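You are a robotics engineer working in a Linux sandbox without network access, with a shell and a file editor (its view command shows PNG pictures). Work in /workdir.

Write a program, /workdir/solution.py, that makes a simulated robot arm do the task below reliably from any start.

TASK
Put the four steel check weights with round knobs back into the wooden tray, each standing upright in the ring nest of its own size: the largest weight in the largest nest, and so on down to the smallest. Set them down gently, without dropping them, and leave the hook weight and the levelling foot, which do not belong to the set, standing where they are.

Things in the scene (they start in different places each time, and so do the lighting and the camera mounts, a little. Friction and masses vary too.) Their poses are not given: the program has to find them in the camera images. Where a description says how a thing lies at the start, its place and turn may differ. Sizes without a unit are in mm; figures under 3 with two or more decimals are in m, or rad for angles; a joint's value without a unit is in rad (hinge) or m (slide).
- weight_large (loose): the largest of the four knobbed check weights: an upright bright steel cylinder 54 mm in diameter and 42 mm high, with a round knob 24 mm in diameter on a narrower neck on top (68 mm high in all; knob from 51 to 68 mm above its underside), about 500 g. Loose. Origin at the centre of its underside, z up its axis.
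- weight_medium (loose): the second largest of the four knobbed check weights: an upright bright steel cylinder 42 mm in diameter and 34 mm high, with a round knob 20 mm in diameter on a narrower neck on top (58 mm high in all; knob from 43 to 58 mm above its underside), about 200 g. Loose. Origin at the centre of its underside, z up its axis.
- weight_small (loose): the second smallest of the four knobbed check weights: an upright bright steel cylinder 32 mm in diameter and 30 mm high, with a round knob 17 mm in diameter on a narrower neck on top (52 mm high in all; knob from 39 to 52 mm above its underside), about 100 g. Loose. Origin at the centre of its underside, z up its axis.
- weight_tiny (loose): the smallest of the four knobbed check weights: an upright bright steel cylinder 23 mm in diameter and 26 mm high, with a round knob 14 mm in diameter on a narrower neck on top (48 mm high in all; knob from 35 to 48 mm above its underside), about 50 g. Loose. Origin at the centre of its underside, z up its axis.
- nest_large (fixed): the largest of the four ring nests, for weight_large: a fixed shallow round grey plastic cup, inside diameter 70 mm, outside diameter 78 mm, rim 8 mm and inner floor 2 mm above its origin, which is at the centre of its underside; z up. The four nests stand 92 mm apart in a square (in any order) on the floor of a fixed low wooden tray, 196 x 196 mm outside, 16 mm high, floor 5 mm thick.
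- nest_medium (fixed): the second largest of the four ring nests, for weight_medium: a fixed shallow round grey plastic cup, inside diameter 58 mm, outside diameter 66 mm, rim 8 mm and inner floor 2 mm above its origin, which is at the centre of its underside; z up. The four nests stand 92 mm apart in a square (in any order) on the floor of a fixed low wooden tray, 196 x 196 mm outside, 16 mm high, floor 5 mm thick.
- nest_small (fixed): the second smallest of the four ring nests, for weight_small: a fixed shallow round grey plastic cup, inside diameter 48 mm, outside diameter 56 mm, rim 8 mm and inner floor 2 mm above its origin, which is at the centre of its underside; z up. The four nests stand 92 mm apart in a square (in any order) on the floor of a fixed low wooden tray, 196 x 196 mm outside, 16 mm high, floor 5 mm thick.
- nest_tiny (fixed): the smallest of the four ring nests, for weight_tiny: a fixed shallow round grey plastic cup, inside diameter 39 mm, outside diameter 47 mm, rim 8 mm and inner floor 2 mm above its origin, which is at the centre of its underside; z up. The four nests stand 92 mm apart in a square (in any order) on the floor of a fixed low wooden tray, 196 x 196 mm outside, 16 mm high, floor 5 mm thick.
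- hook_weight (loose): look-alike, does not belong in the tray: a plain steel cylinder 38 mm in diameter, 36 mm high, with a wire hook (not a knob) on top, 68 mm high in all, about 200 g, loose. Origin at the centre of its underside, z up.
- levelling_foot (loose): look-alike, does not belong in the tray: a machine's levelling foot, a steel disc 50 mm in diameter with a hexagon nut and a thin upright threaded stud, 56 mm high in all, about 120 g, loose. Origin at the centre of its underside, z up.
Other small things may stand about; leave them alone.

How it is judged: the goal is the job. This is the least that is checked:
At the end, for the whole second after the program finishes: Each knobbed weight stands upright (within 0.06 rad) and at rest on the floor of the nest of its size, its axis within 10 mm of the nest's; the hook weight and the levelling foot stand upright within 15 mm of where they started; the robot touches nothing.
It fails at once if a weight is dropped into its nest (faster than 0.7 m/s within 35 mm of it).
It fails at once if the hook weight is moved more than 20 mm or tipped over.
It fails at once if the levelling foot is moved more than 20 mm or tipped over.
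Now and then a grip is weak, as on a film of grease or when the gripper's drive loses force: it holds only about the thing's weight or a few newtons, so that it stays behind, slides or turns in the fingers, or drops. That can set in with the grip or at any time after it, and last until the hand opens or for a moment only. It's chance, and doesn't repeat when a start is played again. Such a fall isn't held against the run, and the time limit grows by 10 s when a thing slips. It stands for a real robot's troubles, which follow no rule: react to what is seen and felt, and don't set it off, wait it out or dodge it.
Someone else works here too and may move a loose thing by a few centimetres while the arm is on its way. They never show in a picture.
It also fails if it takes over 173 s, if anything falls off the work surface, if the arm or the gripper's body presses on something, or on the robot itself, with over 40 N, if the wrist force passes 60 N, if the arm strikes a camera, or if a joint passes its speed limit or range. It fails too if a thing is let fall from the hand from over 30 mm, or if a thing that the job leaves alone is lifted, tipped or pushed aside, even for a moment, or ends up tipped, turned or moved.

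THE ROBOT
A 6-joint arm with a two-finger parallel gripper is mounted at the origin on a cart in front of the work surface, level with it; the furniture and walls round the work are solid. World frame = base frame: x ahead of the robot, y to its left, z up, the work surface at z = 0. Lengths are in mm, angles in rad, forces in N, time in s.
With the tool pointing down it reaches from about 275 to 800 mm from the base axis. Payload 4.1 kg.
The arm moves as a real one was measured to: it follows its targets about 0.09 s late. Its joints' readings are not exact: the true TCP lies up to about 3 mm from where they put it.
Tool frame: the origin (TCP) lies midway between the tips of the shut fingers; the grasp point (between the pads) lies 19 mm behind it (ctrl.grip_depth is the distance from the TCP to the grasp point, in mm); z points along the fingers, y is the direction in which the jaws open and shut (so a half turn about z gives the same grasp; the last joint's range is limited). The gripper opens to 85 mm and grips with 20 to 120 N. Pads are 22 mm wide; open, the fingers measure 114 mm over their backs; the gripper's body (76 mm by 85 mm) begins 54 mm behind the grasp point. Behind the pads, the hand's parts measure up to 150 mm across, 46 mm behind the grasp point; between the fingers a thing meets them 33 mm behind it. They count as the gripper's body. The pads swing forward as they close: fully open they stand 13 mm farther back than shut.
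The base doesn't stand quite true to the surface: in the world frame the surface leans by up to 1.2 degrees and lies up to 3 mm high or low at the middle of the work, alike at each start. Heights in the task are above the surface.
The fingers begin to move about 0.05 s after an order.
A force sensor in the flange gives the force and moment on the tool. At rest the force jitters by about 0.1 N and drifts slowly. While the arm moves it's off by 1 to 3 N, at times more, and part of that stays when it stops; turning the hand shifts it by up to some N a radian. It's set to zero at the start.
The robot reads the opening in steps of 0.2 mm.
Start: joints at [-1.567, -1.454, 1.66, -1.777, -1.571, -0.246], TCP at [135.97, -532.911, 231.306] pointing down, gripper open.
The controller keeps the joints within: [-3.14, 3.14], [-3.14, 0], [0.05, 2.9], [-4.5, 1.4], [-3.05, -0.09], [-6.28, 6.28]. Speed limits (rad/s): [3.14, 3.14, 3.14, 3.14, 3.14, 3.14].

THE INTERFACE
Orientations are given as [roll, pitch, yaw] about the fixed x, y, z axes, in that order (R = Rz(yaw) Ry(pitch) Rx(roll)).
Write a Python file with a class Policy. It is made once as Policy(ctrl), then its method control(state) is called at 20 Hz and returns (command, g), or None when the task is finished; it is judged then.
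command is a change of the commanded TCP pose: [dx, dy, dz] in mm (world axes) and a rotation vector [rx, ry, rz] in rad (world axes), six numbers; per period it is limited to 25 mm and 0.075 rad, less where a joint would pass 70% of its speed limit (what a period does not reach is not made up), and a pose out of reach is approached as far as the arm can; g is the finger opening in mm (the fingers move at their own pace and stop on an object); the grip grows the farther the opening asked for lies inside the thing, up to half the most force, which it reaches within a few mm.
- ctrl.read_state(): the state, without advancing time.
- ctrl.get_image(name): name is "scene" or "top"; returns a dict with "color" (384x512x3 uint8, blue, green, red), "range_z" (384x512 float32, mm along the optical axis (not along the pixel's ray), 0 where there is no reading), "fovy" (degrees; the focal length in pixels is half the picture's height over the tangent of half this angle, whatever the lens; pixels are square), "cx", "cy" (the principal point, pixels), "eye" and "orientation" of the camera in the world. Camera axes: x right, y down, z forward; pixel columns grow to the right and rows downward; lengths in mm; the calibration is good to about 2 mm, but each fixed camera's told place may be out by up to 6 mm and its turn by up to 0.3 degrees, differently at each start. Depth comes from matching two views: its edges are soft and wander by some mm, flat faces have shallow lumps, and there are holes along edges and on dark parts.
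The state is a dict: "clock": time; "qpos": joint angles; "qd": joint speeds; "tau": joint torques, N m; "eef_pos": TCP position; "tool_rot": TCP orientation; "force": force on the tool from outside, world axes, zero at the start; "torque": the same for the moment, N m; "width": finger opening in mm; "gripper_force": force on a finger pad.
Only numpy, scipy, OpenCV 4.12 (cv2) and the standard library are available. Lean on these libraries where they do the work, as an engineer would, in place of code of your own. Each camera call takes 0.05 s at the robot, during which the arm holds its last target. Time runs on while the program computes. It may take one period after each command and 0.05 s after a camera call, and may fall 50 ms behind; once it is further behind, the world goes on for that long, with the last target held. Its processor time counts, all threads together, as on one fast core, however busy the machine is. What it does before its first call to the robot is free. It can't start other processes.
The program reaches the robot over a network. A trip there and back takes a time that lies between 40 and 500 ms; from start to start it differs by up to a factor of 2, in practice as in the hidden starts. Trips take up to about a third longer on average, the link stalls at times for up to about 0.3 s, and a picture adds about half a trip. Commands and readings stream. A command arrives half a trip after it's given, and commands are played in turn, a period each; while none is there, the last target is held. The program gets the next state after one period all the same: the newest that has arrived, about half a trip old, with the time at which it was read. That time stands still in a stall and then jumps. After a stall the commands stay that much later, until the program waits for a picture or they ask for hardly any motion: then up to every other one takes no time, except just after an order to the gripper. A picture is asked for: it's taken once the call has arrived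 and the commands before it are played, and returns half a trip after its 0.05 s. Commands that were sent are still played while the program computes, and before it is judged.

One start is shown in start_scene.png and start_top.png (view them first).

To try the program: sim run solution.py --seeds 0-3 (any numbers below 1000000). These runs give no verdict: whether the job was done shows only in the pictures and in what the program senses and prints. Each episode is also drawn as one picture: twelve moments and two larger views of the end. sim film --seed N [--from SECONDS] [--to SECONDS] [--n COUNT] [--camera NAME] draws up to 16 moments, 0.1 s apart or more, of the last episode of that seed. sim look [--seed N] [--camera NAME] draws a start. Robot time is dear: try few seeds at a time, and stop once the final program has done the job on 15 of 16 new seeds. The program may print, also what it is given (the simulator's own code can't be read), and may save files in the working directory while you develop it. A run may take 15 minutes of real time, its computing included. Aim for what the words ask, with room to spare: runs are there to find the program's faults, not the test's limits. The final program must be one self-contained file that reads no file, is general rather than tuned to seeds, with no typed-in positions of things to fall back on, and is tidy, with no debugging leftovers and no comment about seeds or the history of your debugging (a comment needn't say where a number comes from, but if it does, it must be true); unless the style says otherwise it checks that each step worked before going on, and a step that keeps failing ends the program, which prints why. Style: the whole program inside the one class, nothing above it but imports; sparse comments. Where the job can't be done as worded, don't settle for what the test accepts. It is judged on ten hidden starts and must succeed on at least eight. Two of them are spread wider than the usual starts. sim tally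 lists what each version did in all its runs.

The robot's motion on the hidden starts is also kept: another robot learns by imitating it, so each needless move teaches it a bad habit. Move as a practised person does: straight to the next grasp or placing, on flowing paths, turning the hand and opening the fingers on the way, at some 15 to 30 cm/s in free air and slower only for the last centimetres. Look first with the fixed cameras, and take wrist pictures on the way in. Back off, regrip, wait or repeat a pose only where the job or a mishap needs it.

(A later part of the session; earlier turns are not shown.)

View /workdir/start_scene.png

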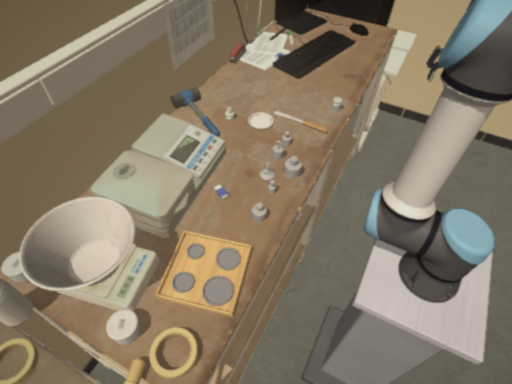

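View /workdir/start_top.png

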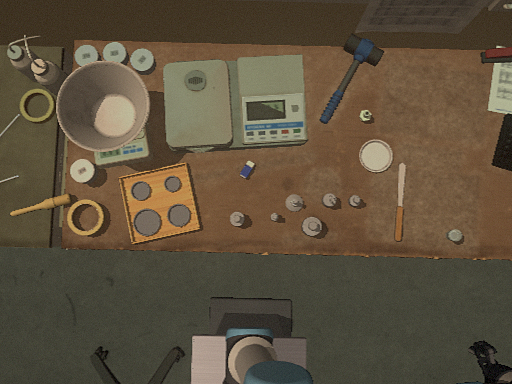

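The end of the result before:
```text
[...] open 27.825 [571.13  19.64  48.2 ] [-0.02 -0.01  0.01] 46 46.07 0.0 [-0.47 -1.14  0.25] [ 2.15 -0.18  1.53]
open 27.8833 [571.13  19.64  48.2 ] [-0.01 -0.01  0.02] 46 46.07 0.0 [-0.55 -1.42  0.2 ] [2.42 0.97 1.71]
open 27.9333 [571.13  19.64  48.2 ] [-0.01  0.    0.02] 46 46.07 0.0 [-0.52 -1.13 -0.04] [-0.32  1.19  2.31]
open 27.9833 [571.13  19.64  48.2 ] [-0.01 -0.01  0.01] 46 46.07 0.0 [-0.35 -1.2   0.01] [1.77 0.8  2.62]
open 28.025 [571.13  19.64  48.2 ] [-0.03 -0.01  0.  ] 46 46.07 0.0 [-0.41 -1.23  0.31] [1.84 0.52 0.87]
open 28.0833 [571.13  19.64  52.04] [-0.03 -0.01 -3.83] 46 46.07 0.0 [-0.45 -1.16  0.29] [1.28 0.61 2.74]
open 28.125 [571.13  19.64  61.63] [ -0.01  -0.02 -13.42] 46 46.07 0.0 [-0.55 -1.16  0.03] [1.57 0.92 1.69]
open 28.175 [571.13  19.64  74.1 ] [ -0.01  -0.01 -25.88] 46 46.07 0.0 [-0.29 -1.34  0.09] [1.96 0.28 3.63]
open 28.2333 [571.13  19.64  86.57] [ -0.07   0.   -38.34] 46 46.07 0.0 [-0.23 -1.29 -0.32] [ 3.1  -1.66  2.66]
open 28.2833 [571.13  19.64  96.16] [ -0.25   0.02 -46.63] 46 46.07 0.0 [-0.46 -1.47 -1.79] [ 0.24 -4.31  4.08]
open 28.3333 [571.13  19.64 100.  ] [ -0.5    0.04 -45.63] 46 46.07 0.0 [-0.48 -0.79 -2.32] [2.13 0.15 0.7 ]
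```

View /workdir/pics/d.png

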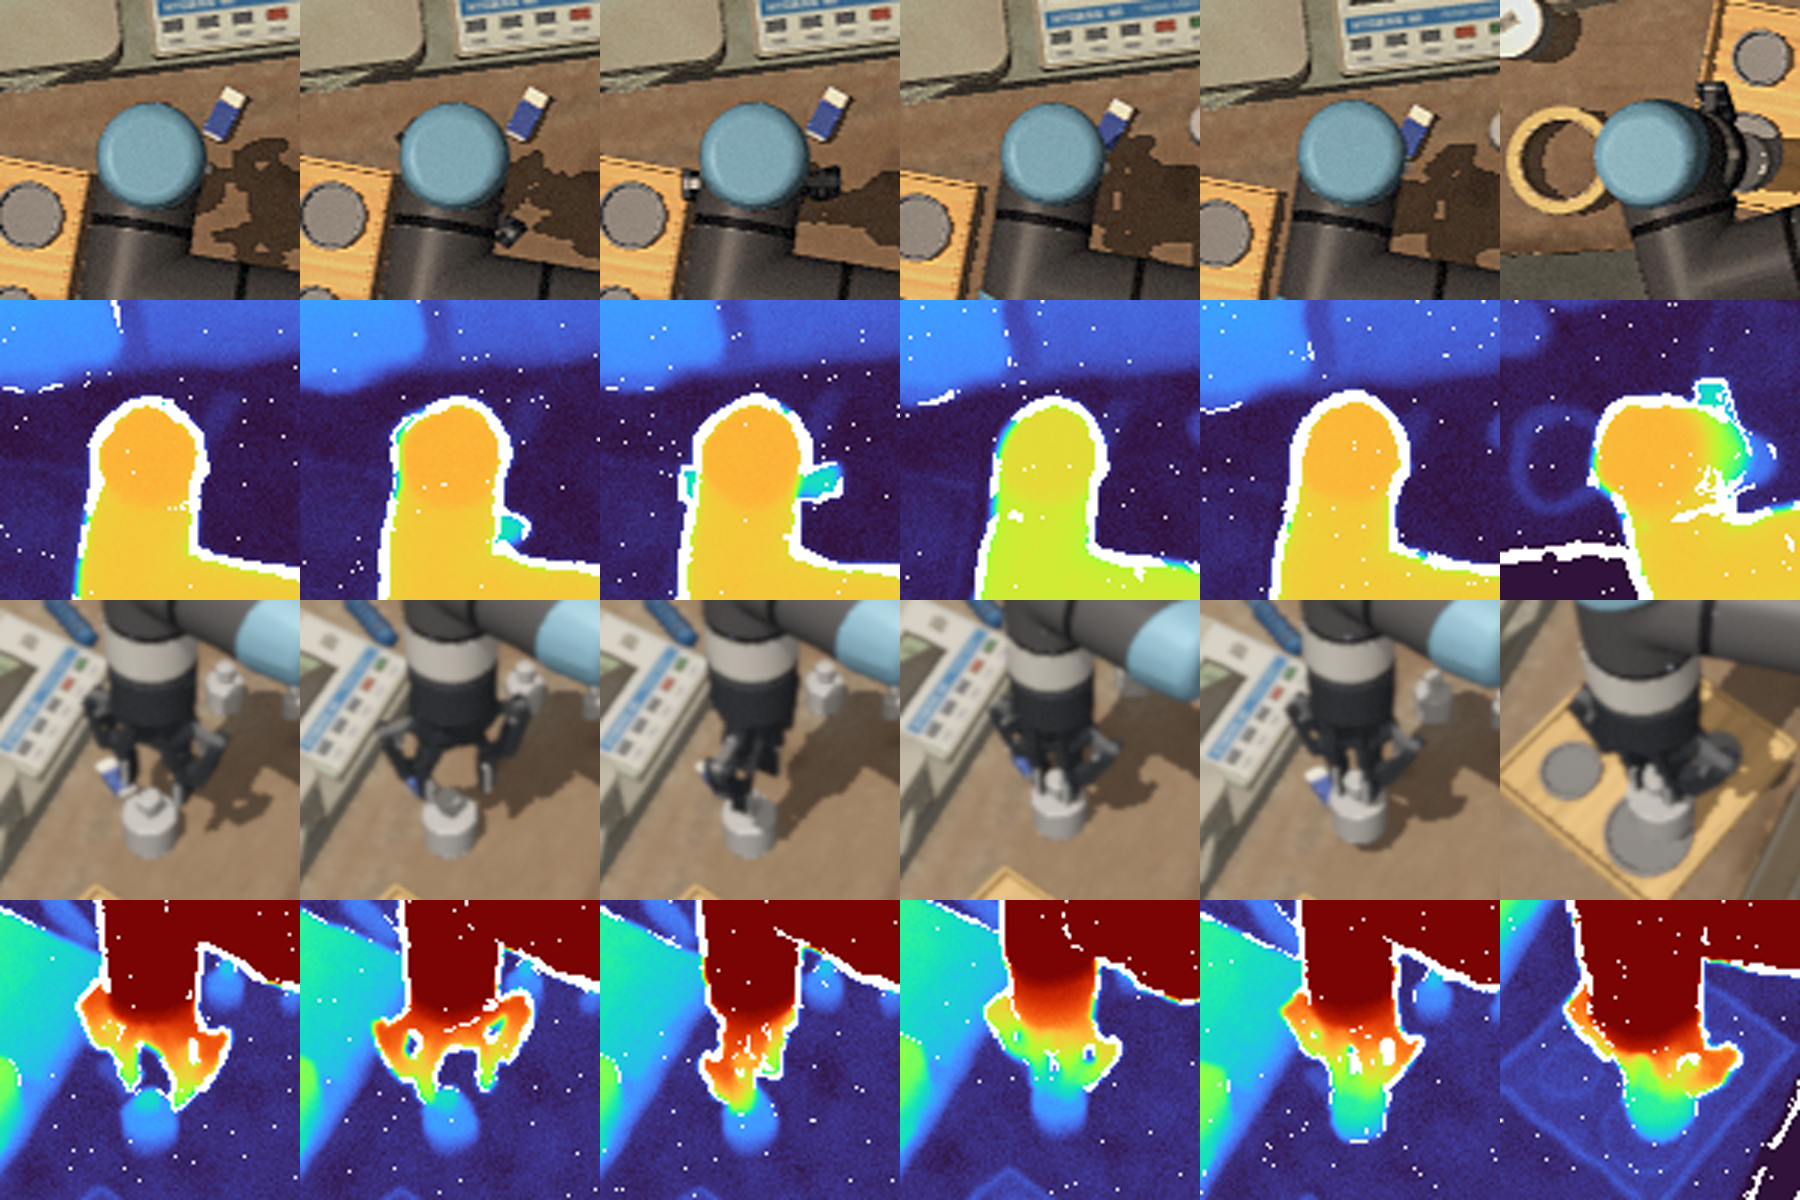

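```bash
cd /workdir; cat > solution.py <<'E'
import itertools
from types import SimpleNamespace

import cv2
import numpy as np
from scipy import ndimage
from scipy.optimize import linear_sum_assignment
from scipy.spatial.distance import pdist
from scipy.spatial.transform import Rotation


class Policy:
    """Carries each check weight by its knob to its nest.

    Positions are kept in a bench frame: the top camera's world, levelled so that z = 0 on the
    surface. Sightings of the wrist cap tie that frame to the arm.
    """

    DT = 0.05
    UP = np.array([0.0, 0.0, 1.0])
    # Stacked cylinders (radius, from, to), body first. Necks, hook, nut and stud are approximate.
    SHAPES = {
        "large": [(27, 0, 42), (7, 42, 51), (12, 51, 68)],
        "medium": [(21, 0, 34), (6, 34, 43), (10, 43, 58)],
        "small": [(16, 0, 30), (5, 30, 39), (8.5, 39, 52)],
        "tiny": [(11.5, 0, 26), (4, 26, 35), (7, 35, 48)],
        "hook": [(19, 0, 36), (4, 36, 68)],
        "foot": [(25, 0, 6), (16, 6, 10), (10, 10, 20), (4.5, 20, 56)],
    }
    NEST_RADII = {"large": 39, "medium": 33, "small": 28, "tiny": 23.5}
    NEST_PITCH, NEST_FLOOR, NEST_RIM, TRAY_RIM = 92, 7, 13, 16
    CAP_RADIUS, CAP_EDGE, CAP_TOP = 38.5, 318, 335  # blue wrist cap; heights above the TCP
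    REACH = (275, 800)
    SPEED, ACCEL, TURN_RATE = 280, 800, 1.1
    HOVER = 84
    TIPS_OVER_SHOULDER = 5.5
    SQUEEZE, PLAY = 1.6, 22
    TRIES = 4

    def __init__(self, ctrl):
        self.ctrl = ctrl
        self.cameras = {}
        self.pieces = {}
        self.sightings = []
        self.floor_error = 0.0
        self.steps = self.job()

    def control(self, state):
        self.state = state
        try:
            return next(self.steps, None)
        except RuntimeError as why:
            print("Stopped:", why)
            return None

    # ---- cameras

    def look(self, name):
        shot = self.ctrl.get_image(name)
        if name not in self.cameras:
            self.cameras[name] = self.level(shot)
        cam = self.cameras[name]
        points = cam.rays * shot["range_z"][..., None] + cam.eye.astype(np.float32)
        valid = shot["range_z"] > 0
        weight = cv2.GaussianBlur(valid.astype(np.float32), (0, 0), 0.8)
        height = cv2.GaussianBlur(points[..., 2] * valid, (0, 0), 0.8) / np.maximum(weight, 1e-3)
        blue, green, red = cv2.split(shot["color"].astype(np.float32))
        return SimpleNamespace(
            **vars(cam), points=points, valid=valid, height=height, known=weight > 0.5, blue=blue,
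            grey=250 * (blue - red) / (blue + red + 10), cyan=np.minimum(blue, green) - red)

    def level(self, shot):
        """Fits the surface in a picture and returns the camera's pose relative to it."""
        depth = shot["range_z"]
        focal = depth.shape[0] / 2 / np.tan(np.radians(shot["fovy"]) / 2)
        v, u = np.indices(depth.shape)
        rays = np.dstack([(u - shot["cx"]) / focal, (v - shot["cy"]) / focal, np.ones(u.shape)])
        rot = Rotation.from_euler("xyz", shot["orientation"]).as_matrix()
        p = (rays * depth[..., None])[depth > 0] @ rot.T + shot["eye"]
        p = p[(p[:, 0] > self.REACH[0]) & (np.hypot(*p.T[:2]) < 850) & (abs(p[:, 2]) < 30)]
        if len(p) < 1000:
            raise RuntimeError("the work surface is not in view")
        terms, flat = np.c_[p[:, :2], np.ones(len(p))], slice(None)
        for band in (15, 10, 7, 6, 5, 5, 5):
            plane = np.linalg.lstsq(terms[flat], p[flat, 2], rcond=None)[0]
            flat = abs(terms @ plane - p[:, 2]) < band
        tilt = self.tilt_of(plane).as_matrix()
        rot = tilt.T @ rot
        return SimpleNamespace(
            plane=plane, rot=rot, eye=(shot["eye"] - plane[2] * self.UP) @ tilt, focal=focal,
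            centre=np.array([shot["cx"], shot["cy"]]), rays=(rays @ rot.T).astype(np.float32))

    def tilt_of(self, plane):
        return Rotation.from_rotvec([plane[1], -plane[0], 0])

    def project(self, view, points):
        q = (points - view.eye) @ view.rot
        return q[..., :2] / q[..., 2:] * view.focal + view.centre

    def unproject(self, view, pixel, z):
        ray = view.rot @ np.r_[(pixel - view.centre) / view.focal, 1]
        return view.eye + ray * (z - view.eye[2]) / ray[2]

    def sample(self, view, image, points):
        pixels = self.project(view, points).astype(np.float32)
        values = cv2.remap(image, pixels.reshape(len(points), -1, 2), None, cv2.INTER_LINEAR)
        return values.reshape(points.shape[:-1])

    def circle(self, count):
        angle = np.linspace(0, 2 * np.pi, count, endpoint=False)
        return np.c_[np.cos(angle), np.sin(angle), np.zeros(count)]

    def find_disc(self, view, image, centre, radius, span):
        """Best centre of a bright level disc of this radius, and how sharp its edge is (0 to 1)."""
        edge = np.array([radius - 1.8, radius + 1.2])[:, None, None] * self.circle(36)
        for reach, step in ((span, 1.25), (1.5, 0.3)):
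            ticks = np.arange(-reach, reach + 0.01, step)
            centres = centre + np.stack(np.meshgrid(ticks, ticks, 0), -1).reshape(-1, 3)
            values = self.sample(view, image, centres[:, None, None] + edge)
            score = np.tanh((values[:, 0] - values[:, 1]) / 40).mean(1)
            centre = centres[score >= score.max() - 0.015].mean(0)
        return centre, score.max()

    def window(self, view, point, half):
        u, v = np.round(self.project(view, point)).astype(int)
        rows, cols = view.height.shape
        u, v = np.clip(u, half, cols - half - 1), np.clip(v, half, rows - half - 1)
        return np.s_[v - half:v + half + 1, u - half:u + half + 1]

    def middle(self, piece):
        return piece.pos + piece.axis * self.SHAPES[piece.name][-1][2] / 2

    def render(self, view, piece, window):
        """Ray-casts a piece; returns the height seen at each pixel and the piece's silhouette."""
        rays = cv2.resize(view.rays[window], None, fx=2, fy=2)
        eye = view.eye - piece.pos
        eye_along, along = eye @ piece.axis, rays @ piece.axis + 1e-9
        a = np.einsum("ijk,ijk->ij", rays, rays) - along**2 + 1e-9
        b = rays @ eye - along * eye_along
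        hit = np.full(a.shape, np.inf)
        for radius, low, high in self.SHAPES[piece.name]:
            root = np.sqrt(np.maximum(b * b - a * (eye @ eye - eye_along**2 - radius**2), 0))
            ends = (low - eye_along) / along, (high - eye_along) / along
            enter = np.maximum((-b - root) / a, np.minimum(*ends))
            leave = np.minimum((-b + root) / a, np.maximum(*ends))
            hit = np.where(enter < leave, np.minimum(hit, enter), hit)
        inside = np.isfinite(hit)
        both = np.dstack([np.where(inside, view.eye[2] + hit * rays[..., 2], 0), inside])
        both = cv2.resize(both.astype(np.float32), None, fx=0.5, fy=0.5, interpolation=cv2.INTER_AREA)
        return cv2.GaussianBlur(both[..., 0], (0, 0), 1.4), cv2.GaussianBlur(both[..., 1], (0, 0), 0.8)

    def slide(self, view, piece, image, usable, template, window, reach):
        """Slides a piece's template over an image; returns the piece there and the misfit left."""
        wide = tuple(slice(s.start, s.stop + 2 * reach) for s in window)
        use = np.pad(usable, reach)[wide].astype(np.float32)
        seen = np.pad(image, reach)[wide] * use
        support = cv2.dilate((template > 0.1 * template.max()).astype(np.float32), np.ones((3, 3)))
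        template = template * support

        def correlate(a, b):
            return cv2.matchTemplate(a, b, cv2.TM_CCORR)

        energy = (template**2).sum() + 1e-6
        shown = correlate(use, template**2)
        error = correlate(seen**2, support) - 2 * correlate(seen, template) + shown
        misfit = (error + 0.25 * (energy - shown)) / energy
        fine = cv2.resize(misfit, None, fx=7, fy=7, interpolation=cv2.INTER_CUBIC)
        best, _, at, _ = cv2.minMaxLoc(fine)
        middle = self.middle(piece)
        pixel = self.project(view, middle) + (np.array(at) - 3) / 7 - reach
        pos = piece.pos + self.unproject(view, pixel, middle[2]) - middle
        return SimpleNamespace(name=piece.name, pos=pos, axis=piece.axis), best

    def fit_depth(self, view, piece, usable, reach):
        window = self.window(view, self.middle(piece), 19)
        template = self.render(view, piece, window)[0]
        return self.slide(view, piece, view.height, usable, template, window, reach)

    def fit_colour(self, view, piece, usable):
        """Refines a piece's place from its grey silhouette, which wanders less than its depth."""
        window = self.window(view, self.middle(piece), 19)
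        outline = self.render(view, piece, window)[1]
        inner = usable[window] & (outline > 0.8)
        outer = usable[window] & (outline < 0.02) & ndimage.binary_dilation(outline > 0.5, iterations=4)
        if min(inner.sum(), outer.sum()) < 10:
            return piece
        steel, ground = np.median(view.grey[window][inner]), np.median(view.grey[window][outer])
        if steel - ground < 12:
            return piece
        image = np.clip((view.grey - ground) / (steel - ground), 0, 1)
        return self.slide(view, piece, image, usable, outline, window, 2)[0]

    def clear_of_others(self, view, name):
        """Pixels that show neither the arm nor another known piece."""
        usable = view.known & (cv2.dilate(view.height, np.ones((5, 5))) < self.HOVER - 4)
        for other in self.pieces.values():
            if other.name != name:
                window = self.window(view, self.middle(other), 19)
                usable[window] &= self.render(view, other, window)[1] < 0.05
        return usable

    # ---- the scene

    def find_nests(self, top):
        x, y = np.mgrid[self.REACH[0] - 50:self.REACH[1] + 50:2, -self.REACH[1]:self.REACH[1]:2]
        grid = np.dstack([x, y, np.full(x.shape, self.NEST_RIM - 2)]).astype(float)
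        grey = cv2.GaussianBlur(self.sample(top, top.grey, grid), (0, 0), 1)
        options = cv2.SimpleBlobDetector_Params()
        options.minThreshold, options.maxThreshold, options.thresholdStep = 60, 200, 7
        options.blobColor, options.minArea, options.maxArea = 255, 250, 1700
        options.minInertiaRatio, options.minConvexity = 0.7, 0.88
        blobs = cv2.SimpleBlobDetector_create(options).detect(np.clip(grey + 180, 0, 255).astype(np.uint8))
        discs = [(b.size, grid[round(b.pt[1]), round(b.pt[0])]) for b in blobs]
        discs.sort(key=lambda disc: -disc[0])
        square = self.NEST_PITCH * np.sqrt([1, 1, 1, 1, 2, 2])

        def misfit(four):
            radii, centres = zip(*four)
            return max(abs(np.sort(pdist(centres)) - square).max(),
                       abs(np.array(radii) - list(self.NEST_RADII.values())).max())

        four = min(itertools.combinations(discs, 4), key=misfit, default=None)
        if four is None or misfit(four) > 8:
            raise RuntimeError("the four nests were not found")
        self.nests = {name: self.find_disc(top, top.grey, centre, radius, 5)[0] * [1, 1, 0]
                      for (name, radius), (_, centre) in zip(self.NEST_RADII.items(), four)}

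    def peaks(self, top):
        """Tops of small free-standing things within reach."""
        height = cv2.GaussianBlur(top.height, (0, 0), 1.2)
        found = (height == cv2.dilate(height, np.ones((11, 11)))) & (height > 15) & (height < 85)
        for v, u in np.argwhere(found):
            peak = self.unproject(top, np.array([u, v]), height[v, u])
            around = self.sample(top, height, peak * [1, 1, 0.3] + 45 * self.circle(24))
            if self.REACH[0] < np.hypot(*peak[:2]) < self.REACH[1] and abs(np.median(around)) < 12:
                yield peak

    def fit_standing(self, top, name, peak):
        radius, _, shoulder = self.SHAPES[name][0]
        piece = SimpleNamespace(name=name, pos=peak * [1, 1, 0], axis=self.UP)
        piece, misfit = self.fit_depth(top, piece, top.known, 3)
        centre, edge = self.find_disc(top, top.blue, piece.pos + shoulder * self.UP, radius, 6)
        piece.pos = centre - shoulder * self.UP
        return piece, misfit, edge

    def align_scene(self, scene):
        """Moves the scene camera to agree with the top one; returns the shift."""
        shifts = []
        for piece in self.pieces.values():
            seen = self.fit_depth(scene, piece, scene.known, 6)[0]
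            shifts.append(piece.pos - self.fit_colour(scene, seen, scene.known).pos)
        shift = np.median(shifts, 0)
        self.cameras["scene"].eye = scene.eye + shift
        return shift, np.array(shifts) - shift

    def job(self):
        yield
E
cat > off.py <<'E'
import pickle,time,sys,numpy as np
from solution import Policy
np.set_printoptions(precision=1,suppress=True,linewidth=190)
class C:
    def __init__(s,ims): s.ims=ims
    def get_image(s,n): return s.ims[n]
for k in range(8):
    d=pickle.load(open(f'data/{k:03d}.pkl','rb')); p=Policy(C(dict(d['imgs'][:2])))
    t=time.process_time(); T=p.look('top'); S=p.look('scene'); t1=time.process_time(); p.find_nests(T); t2=time.process_time()
    from scipy.spatial.distance import pdist
    print('--',k,np.sort(pdist(list(p.nests.values()))))
    best={}
    for pk in p.peaks(T):
        f=[p.fit_standing(T,n,pk) for n in p.SHAPES]; c=[x[1]+1-x[2] for x in f]; i=np.argmin(c)
        print(f'{f[i][0].name:7}',pk,' '.join(f'{x[1]:.2f}/{x[2]:.2f}' for x in f))
        for x,cc in zip(f,c):
            if cc<best.get(x[0].name,(9,))[0]: best[x[0].name]=(cc,x[0])
    t3=time.process_time();p.pieces={n:b[1] for n,b in best.items()}
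    sh,res=p.align_scene(S); print(sh,res[:,:2].ravel(),'t',np.diff([t,t1,t2,t3,time.process_time()])*1000)
E
OMP_NUM_THREADS=1 python3 off.py
```

```text
-- 0 [ 91.6  91.9  92.2  92.2 130.  130.2]
large   [660.7 331.3  43.3] 0.22/0.32 0.40/0.25 0.78/0.15 1.73/0.22 0.61/0.20 2.88/0.05
hook    [ 641.1 -123.    46. ] 0.36/0.22 0.06/0.65 0.10/0.49 0.90/0.32 0.01/0.88 1.23/0.20
medium  [ 587.4 -187.8   51.7] 0.29/0.27 0.02/0.86 0.16/0.51 1.24/0.40 0.01/0.66 1.66/0.24
large   [599.6 483.5  45.2] 0.11/0.40 0.44/0.08 0.82/0.51 1.84/0.41 0.53/0.32 2.85/0.23
large   [558.5  25.4  66.2] 0.01/0.93 0.36/0.31 1.36/0.34 2.94/0.25 0.77/0.42 6.64/0.09
tiny    [ 512.4 -204.3   32.2] 0.79/0.15 0.59/0.19 0.31/0.30 0.04/0.92 0.53/0.20 0.21/0.18
tiny    [525.9 529.7  27.2] 0.71/0.04 0.48/0.12 0.28/0.29 0.22/0.34 0.43/0.16 0.41/0.04
tiny    [511.5 412.4  20.9] 0.69/0.07 0.57/0.03 0.43/0.27 0.29/0.28 0.51/0.06 0.40/0.09
tiny    [507.3 468.8  22.6] 0.64/0.02 0.48/0.05 0.35/0.21 0.27/0.29 0.43/0.03 0.38/0.01
foot    [ 480.9 -306.4   37.2] 0.48/0.40 0.23/0.44 0.09/0.12 0.16/0.33 0.16/0.18 0.17/0.81
hook    [ 453.3 -558.6   49.7] 0.35/0.17 0.08/0.41 0.14/0.62 1.09/0.36 0.05/0.69 1.64/0.20
small   [ 447.4 -197.3   43.9] 0.51/0.17 0.21/0.32 0.00/0.89 0.35/0.33 0.13/0.32 0.51/0.20
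tiny    [453.7 478.4  20. ] 0.72/0.05 0.59/0.06 0.47/0.14 0.36/0.26 0.55/0.08 0.47/0.03
tiny    [451.6 406.8  22.1] 0.70/0.08 0.56/0.24 0.40/0.21 0.31/0.30 0.50/0.28 0.45/0.07
[ 5.1 -3.1  0. ] [ 0.7 -0.6  0.3 -0.3  0.8 -0.4 -0.4  1.7 -0.4  0.3 -0.3  1.5] t [148.7 126.4 719.5  91.8]
-- 1 [ 91.8  91.9  92.1  92.3 129.9 130.4]
small   [ 602.5 -193.4   43.5] 0.56/0.13 0.26/0.28 0.02/0.82 0.22/0.44 0.18/0.33 0.35/0.17
large   [612.4 510.2  44.4] 0.24/0.38 0.41/0.22 0.80/0.32 1.57/0.30 0.55/0.25 3.89/0.15
large   [584.1 472.1  43.1] 0.18/0.38 0.36/0.15 0.59/0.35 0.98/0.11 0.46/0.26 1.56/0.02
foot    [545.5 -23.4  31.6] 0.64/0.40 0.40/0.37 0.18/0.40 0.07/0.42 0.31/0.40 0.02/0.79
medium  [ 537.6 -352.7   52.7] 0.29/0.25 0.02/0.87 0.17/0.38 1.14/0.47 0.01/0.75 1.65/0.33
large   [ 498.  -228.3   65.2] 0.01/0.90 0.37/0.39 1.26/0.31 3.05/0.28 0.72/0.33 5.57/0.20
tiny    [511.  477.   19.3] 0.71/0.06 0.58/0.02 0.44/0.14 0.31/0.23 0.53/0.05 0.37/0.04
tiny    [485.  434.9  20.6] 0.73/0.04 0.60/0.06 0.46/0.12 0.36/0.27 0.56/0.12 0.46/0.06
tiny    [469.9 523.6  21. ] 0.67/0.08 0.56/0.09 0.55/0.11 0.45/0.18 0.54/0.14 0.61/0.09
hook    [457.   19.8  45. ] 0.31/0.22 0.03/0.57 0.16/0.52 1.08/0.30 0.00/0.89 1.66/0.26
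hook    [ 440.4 -550.4   51.6] 0.37/0.14 0.10/0.32 0.12/0.62 1.04/0.38 0.08/0.60 1.53/0.20
tiny    [451.6 437.9  19.9] 0.73/0.07 0.61/0.04 0.49/0.15 0.37/0.23 0.58/0.01 0.46/0.05
tiny    [439.5 -40.8  30.4] 0.88/0.02 0.71/0.11 0.45/0.28 0.11/0.80 0.67/0.14 0.39/0.02
tiny    [433.5 507.8  18.2] 0.80/0.08 0.65/0.05 0.52/0.13 0.39/0.22 0.62/0.12 0.47/0.08
tiny    [424.6 479.5  19.9] 0.74/0.06 0.61/0.05 0.45/0.20 0.28/0.21 0.56/0.17 0.37/0.08
[-7.8  6.5  0. ] [-0.2 -0.6  0.2  0.1  0.6 -1.6 -0.2  0.4 -0.6  0.2  0.3 -0.1] t [ 85.6  97.7 775.4  93.1]
-- 2 [ 91.6  92.2  92.6  92.6 130.5 130.5]
foot    [628.   33.3  15.1] 0.70/0.27 0.54/0.23 0.41/0.44 0.32/0.33 0.47/0.36 0.24/0.28
foot    [589.6 -80.1  34.7] 0.50/0.41 0.26/0.41 0.11/0.50 0.16/0.70 0.18/0.46 0.13/0.81
hook    [ 574.5 -289.7   44.7] 0.34/0.24 0.07/0.65 0.13/0.57 0.81/0.34 0.03/0.92 1.18/0.29
large   [581.3 457.3  45.5] 0.21/0.39 0.42/0.21 0.71/0.30 1.22/0.12 0.52/0.15 1.69/0.06
medium  [555.4  32.8  53.4] 0.21/0.29 0.02/0.95 0.34/0.45 1.57/0.39 0.08/0.91 2.64/0.37
tiny    [521.3 525.3  27.1] 0.84/0.11 0.47/0.10 0.27/0.16 0.16/0.33 0.42/0.14 0.32/0.10
tiny    [515.4 473.8  19.4] 0.71/0.06 0.56/0.02 0.41/0.14 0.29/0.26 0.51/0.12 0.35/0.04
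tiny    [ 498.4 -129.3   35.4] 0.70/0.02 0.48/0.14 0.21/0.27 0.01/0.90 0.41/0.18 0.14/0.01
tiny    [503.6 439.7  18.3] 0.74/0.05 0.63/0.05 0.52/0.20 0.39/0.29 0.59/0.07 0.49/0.05
large   [ 476.6 -209.    65.5] 0.00/0.94 0.44/0.48 1.42/0.41 2.98/0.33 0.83/0.36 6.38/0.16
foot    [ 472.8 -420.8   15.2] 0.72/0.01 0.61/0.04 0.50/0.08 0.38/0.05 0.57/0.04 0.35/0.03
small   [ 464.3 -356.3   45.8] 0.43/0.15 0.12/0.24 0.03/0.85 0.62/0.53 0.06/0.38 0.77/0.18
tiny    [460.7 427.4  20.3] 0.74/0.02 0.59/0.07 0.43/0.20 0.33/0.31 0.55/0.16 0.46/0.07
hook    [ 447.6 -566.    48.8] 0.36/0.20 0.08/0.40 0.13/0.58 1.04/0.35 0.06/0.67 1.48/0.01
tiny    [458.8 509.6  21.3] 5.05/0.06 1.62/0.14 0.54/0.14 0.33/0.26 1.13/0.14 0.43/0.12
tiny    [424.2 461.9  18.3] 0.69/0.08 0.56/0.09 0.43/0.20 0.32/0.21 0.51/0.08 0.38/0.10
[-3.  -5.6  0. ] [ 0.3 -1.1 -0.5  0.6 -0.1 -0.4 -0.5  0.2  0.2 -0.2  0.1  0.5] t [ 77.1 119.1 836.8  92.7]
-- 3 [ 91.6  91.7  91.8  92.  129.7 129.8]
tiny    [637.8 -78.3  32.7] 0.78/0.03 0.58/0.17 0.33/0.26 0.04/0.82 0.52/0.21 0.19/0.14
hook    [ 597.5 -229.6   44.4] 0.37/0.25 0.07/0.57 0.09/0.54 0.91/0.52 0.02/0.89 1.12/0.29
foot    [527.3 531.7  26.1] 1.50/0.16 0.68/0.11 -0.23/0.19 -0.51/0.28 0.35/0.12 -0.97/0.09
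tiny    [522.3 463.8  20.4] 0.72/0.08 0.57/0.07 0.42/0.17 0.30/0.22 0.51/0.04 0.38/0.05
large   [ 515.6 -221.9   68.1] 0.02/0.92 0.57/0.43 1.51/0.35 3.29/0.38 1.04/0.32 5.94/0.12
foot    [ 499.8 -415.7   16.5] 0.67/0.03 0.53/0.05 0.42/0.06 0.34/0.03 0.48/0.00 0.30/0.04
tiny    [491.7 429.9  18.6] 0.82/0.06 0.70/0.15 0.55/0.16 0.41/0.27 0.67/0.19 0.63/-0.00
medium  [ 456.6 -310.1   57. ] 0.17/0.31 0.01/0.91 0.50/0.40 1.46/0.38 0.11/0.82 2.42/0.08
tiny    [452.4 508.6  21.6] 1.00/0.02 0.55/0.08 0.38/0.11 0.28/0.20 0.48/0.14 0.37/0.09
foot    [ 448.4 -127.7   30.9] 0.62/0.40 0.39/0.37 0.20/0.47 0.09/0.31 0.30/0.35 0.02/0.81
hook    [ 449.3 -559.1   46.6] 0.30/0.19 0.04/0.42 0.24/0.60 1.08/0.36 0.03/0.63 1.61/0.09
tiny    [444.2 439.   21.2] 0.72/0.08 0.57/0.11 0.42/0.20 0.29/0.28 0.53/0.06 0.35/0.07
small   [434.3 -57.8  44.6] 0.45/0.01 0.14/0.22 0.03/0.95 0.62/0.59 0.07/0.37 0.78/0.22
[8.8 1.6 0. ] [-0.   0.6 -0.5  2.7  0.4 -0.6  1.   0.2  0.  -0.2 -2.3 -4.8] t [ 98.2 108.6 676.5  79.8]
-- 4 [ 91.6  91.7  91.9  92.  129.8 130. ]
large   [ 719.5 -126.4   63.1] 0.47/0.36 0.96/0.07 2.02/0.36 4.30/0.49 1.37/0.33 8.95/0.13
large   [601.2 505.6  41.9] 0.25/0.43 0.43/0.36 0.82/0.44 1.58/0.48 0.54/0.36 3.98/0.08
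large   [583.4 467.3  41.6] 0.20/0.33 0.37/0.17 0.64/0.37 0.97/0.34 0.48/0.32 1.74/-0.01
medium  [548.2  92.9  54.2] 0.22/0.29 0.00/0.97 0.34/0.50 1.48/0.34 0.05/0.92 2.63/0.36
hook    [ 517.6 -282.8   43.4] 0.33/0.23 0.06/0.65 0.15/0.63 0.86/0.35 0.02/0.94 1.30/0.30
small   [ 513.9 -139.1   44.5] 0.52/0.19 0.23/0.28 0.02/0.96 0.27/0.57 0.16/0.31 0.42/0.20
large   [507.9 -36.7  62.3] 0.03/0.97 0.30/0.39 1.14/0.36 2.63/0.34 0.65/0.49 5.89/0.15
tiny    [517.2 532.5  28.9] 0.76/0.14 0.45/0.16 0.29/0.33 0.20/0.38 0.44/0.20 0.52/0.12
tiny    [483.9 433.8  18.2] 0.83/0.05 0.72/0.08 0.59/0.32 0.47/0.38 0.70/0.10 0.63/0.05
tiny    [472.7 518.   23.5] 4.95/0.17 2.05/0.09 0.40/0.28 0.05/0.25 1.29/0.06 0.24/0.13
tiny    [ 450.9 -140.1   36. ] 0.70/0.13 0.49/0.16 0.24/0.27 0.02/0.90 0.43/0.20 0.17/0.04
hook    [ 436.9 -557.1   49.7] 0.30/0.15 0.07/0.44 0.21/0.70 1.03/0.32 0.07/0.66 1.66/0.05
foot    [ 437.6 -294.    36.4] 0.46/0.44 0.23/0.40 0.09/0.44 0.19/0.47 0.16/0.41 0.20/0.88
tiny    [442.5 438.8  21. ] 0.71/0.07 0.56/0.07 0.42/0.25 0.32/0.30 0.52/0.20 0.43/0.04
[-5.8  3.7  0. ] [ 0.5 -0.7  1.2 -2.1 -0.5  0.2  0.5 -0.2 -1.6  1.5 -0.8  1.7] t [ 82.3 132.  737.9  93.3]
-- 5 [ 91.6  91.7  91.8  91.9 129.5 130. ]
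large   [599.3 489.2  45.6] 0.17/0.40 0.49/0.30 1.11/0.30 2.77/0.39 0.65/0.33 5.02/0.31
large   [ 555.3 -202.1   65.4] 0.00/0.97 0.44/0.40 1.26/0.38 2.67/0.43 0.84/0.50 5.23/0.13
foot    [523.4   4.   30.1] 0.64/0.43 0.39/0.41 0.18/0.36 0.08/0.33 0.31/0.38 0.03/0.81
tiny    [ 513.2 -352.2   34.9] 0.69/0.04 0.47/0.20 0.21/0.20 0.01/0.85 0.41/0.22 0.11/0.15
tiny    [ 505.  -414.    15.2] 0.73/0.04 0.60/0.05 0.49/0.02 0.37/0.21 0.56/0.04 0.32/0.05
tiny    [517.  531.7  25.8] 2.06/0.19 0.52/0.16 0.26/0.22 -0.01/0.38 0.46/0.20 0.22/0.12
tiny    [513.5 477.2  19.2] 0.77/0.08 0.65/0.07 0.50/0.08 0.33/0.24 0.60/0.13 0.41/0.01
small   [ 494.6 -250.6   45.9] 0.48/0.18 0.17/0.30 0.03/0.96 0.47/0.53 0.11/0.38 0.66/0.15
hook    [ 476.4 -186.    42.1] 0.36/0.25 0.07/0.73 0.13/0.74 0.81/0.66 0.03/0.98 1.24/0.31
medium  [477.9  54.9  51.1] 0.21/0.25 0.02/0.97 0.35/0.49 1.37/0.42 0.07/0.96 2.55/0.31
tiny    [481.2 425.7  19.5] 0.75/0.04 0.60/0.08 0.45/0.24 0.34/0.32 0.55/0.04 0.47/0.06
hook    [ 443.5 -558.    49.4] 0.30/0.07 0.05/0.42 0.22/0.70 1.20/0.32 0.05/0.57 1.84/0.03
tiny    [463.  513.   20.6] 0.80/0.11 0.44/0.17 0.23/0.16 0.23/0.34 0.38/0.23 0.22/0.08
tiny    [ 439.2 -408.    15.7] 0.78/0.07 0.65/0.08 0.50/0.14 0.35/0.13 0.60/0.07 0.35/0.04
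tiny    [438.9 439.3  20.1] 0.77/0.08 0.64/0.07 0.49/0.06 0.35/0.34 0.58/0.11 0.47/0.07
[-6.8 -0.3  0. ] [-0.3 -0.2  2.5 -0.2 -2.   5.3 -0.9  1.7  0.3 -0.8  0.6  0.2] t [ 95.  111.2 782.5  92.3]
-- 6 [ 91.4  91.4  92.   92.  129.6 129.8]
tiny    [ 772.4 -200.9   27.2] 0.47/0.06 0.29/0.13 0.21/0.15 0.24/0.27 0.24/0.11 0.35/0.09
small   [ 668.6 -211.6   43.2] 0.55/0.11 0.25/0.28 0.01/0.94 0.27/0.01 0.17/0.35 0.40/0.18
large   [651.2 321.2  39.2] 0.21/0.26 0.32/0.28 0.58/0.19 1.08/0.10 0.38/0.27 1.92/0.10
large   [606.1 494.2  47.6] 0.12/0.37 0.41/0.27 0.98/0.40 2.07/0.35 0.59/0.30 4.88/0.32
large   [599.4 453.8  41.4] 0.26/0.38 0.36/0.30 0.61/0.34 1.02/0.11 0.49/0.31 1.60/0.04
tiny    [ 580.8 -400.1   32.9] 0.59/0.45 0.35/0.43 0.15/0.12 0.05/0.42 0.27/0.29 0.03/0.39
hook    [551.3 -34.1  43.3] 0.32/0.07 0.05/0.64 0.14/0.74 1.00/0.61 0.01/0.95 1.35/0.31
tiny    [523.  518.   24.8] 1.66/0.06 0.42/0.07 0.12/0.15 -0.32/0.34 0.39/0.07 -0.39/0.04
tiny    [519.2 457.   19.7] 0.73/0.05 0.60/0.10 0.47/0.14 0.36/0.21 0.56/0.11 0.43/0.08
tiny    [520.1 417.   20. ] 0.70/0.05 0.58/0.03 0.45/0.14 0.33/0.25 0.52/0.09 0.39/0.06
tiny    [492.1 392.7  21.1] 0.72/0.05 0.59/0.05 0.45/0.27 0.34/0.30 0.55/0.19 0.48/0.04
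medium  [ 498.4 -185.    51.9] 0.35/0.26 0.05/0.96 0.11/0.47 1.22/0.42 0.02/0.92 1.61/0.36
tiny    [473.1 477.1  20.9] 0.76/0.06 0.61/0.09 0.48/0.14 0.38/0.25 0.57/0.11 0.53/0.14
tiny    [ 490.5 -287.7   36. ] 0.71/0.03 0.47/0.16 0.18/0.25 -0.00/0.89 0.39/0.16 0.14/0.03
large   [461.9  46.3  66.7] 0.01/0.95 0.36/0.32 1.38/0.37 3.50/0.34 0.74/0.31 7.11/0.38
tiny    [ 468.7 -410.    18.3] 0.66/0.05 0.53/0.03 0.42/-0.02 0.30/0.10 0.48/0.00 0.29/0.06
tiny    [439.5 458.4  20.9] 0.70/0.05 0.56/0.07 0.42/0.15 0.31/0.21 0.51/0.05 0.38/0.06
tiny    [434.4 435.4  21.2] 0.67/0.03 0.52/0.04 0.37/0.14 0.26/0.28 0.45/0.04 0.30/0.07
hook    [ 443.6 -554.    48.6] 0.31/0.08 0.07/0.38 0.29/0.64 1.20/0.26 0.07/0.62 1.78/-0.03
[-5.1 -3.1  0. ] [  0.4  -0.7   0.1   0.1  -0.1  -0.   -0.2   1.5  -0.3   0.    2.  -12. ] t [136.7 235.4 980.9  87.2]
-- 7 [ 91.7  91.7  92.   92.2 129.9 130. ]
medium  [654.7 313.3  35.9] 0.28/0.28 0.31/0.35 0.39/0.38 0.70/0.39 0.38/0.34 1.25/0.03
large   [595.3 501.9  42.6] 0.09/0.19 0.33/0.35 0.88/0.31 1.58/0.44 0.34/0.31 4.00/0.14
foot    [ 586.4 -297.2   31.8] 0.61/0.39 0.36/0.40 0.16/0.42 0.07/0.40 0.28/0.36 0.02/0.82
large   [578.4 477.1  43.8] 0.24/0.36 0.37/0.19 0.65/0.35 1.14/0.05 0.47/0.29 2.08/0.00
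large   [ 520.8 -227.6   67. ] 0.01/0.93 0.45/0.37 1.27/0.33 2.87/0.36 0.90/0.29 5.11/0.08
tiny    [ 510.  -415.1   16.2] 0.70/0.03 0.57/0.05 0.44/0.05 0.33/0.25 0.52/0.06 0.30/0.03
tiny    [517.2 531.5  26.3] 0.76/0.13 0.45/0.17 0.29/0.27 0.20/0.33 0.42/0.18 0.39/0.10
tiny    [511.6 496.4  17.2] 0.67/0.09 0.63/0.08 0.50/0.14 0.36/0.30 0.59/0.09 0.49/0.07
small   [498.   25.4  47.6] 0.47/0.16 0.15/0.26 0.01/0.91 0.59/0.49 0.09/0.32 0.80/0.17
tiny    [494.  435.   20.4] 0.74/0.04 0.60/0.07 0.47/0.24 0.34/0.29 0.57/0.22 0.44/0.01
medium  [ 468.4 -118.8   54.9] 0.20/0.28 0.00/0.92 0.39/0.43 1.67/0.39 0.07/0.87 2.86/0.27
hook    [ 450.7 -567.3   50.2] 0.28/0.11 0.04/0.42 0.26/0.61 1.21/0.26 0.05/0.67 1.94/0.08
hook    [ 452.5 -274.4   43.6] 0.42/0.22 0.10/0.60 0.05/0.58 0.83/0.32 0.03/0.92 0.96/0.25
tiny    [451.  511.1  21.2] 0.79/0.10 0.63/0.07 0.49/0.06 0.37/0.28 0.60/0.10 0.57/0.11
tiny    [428.6 489.4  20.3] 0.76/0.03 0.63/0.05 0.47/0.18 0.29/0.28 0.59/0.07 0.42/0.09
tiny    [419.6 -86.5  35.2] 0.04/0.01 0.49/0.19 0.23/0.23 0.01/0.86 0.43/0.21 0.13/0.06
[6.3 1.6 0. ] [-0.   0.8  0.  -0.4 -0.7 -0.5 -0.2 -0.4  0.6  0.4  0.3  0.9] t [ 74.9  60.6 832.8  92.9]
```

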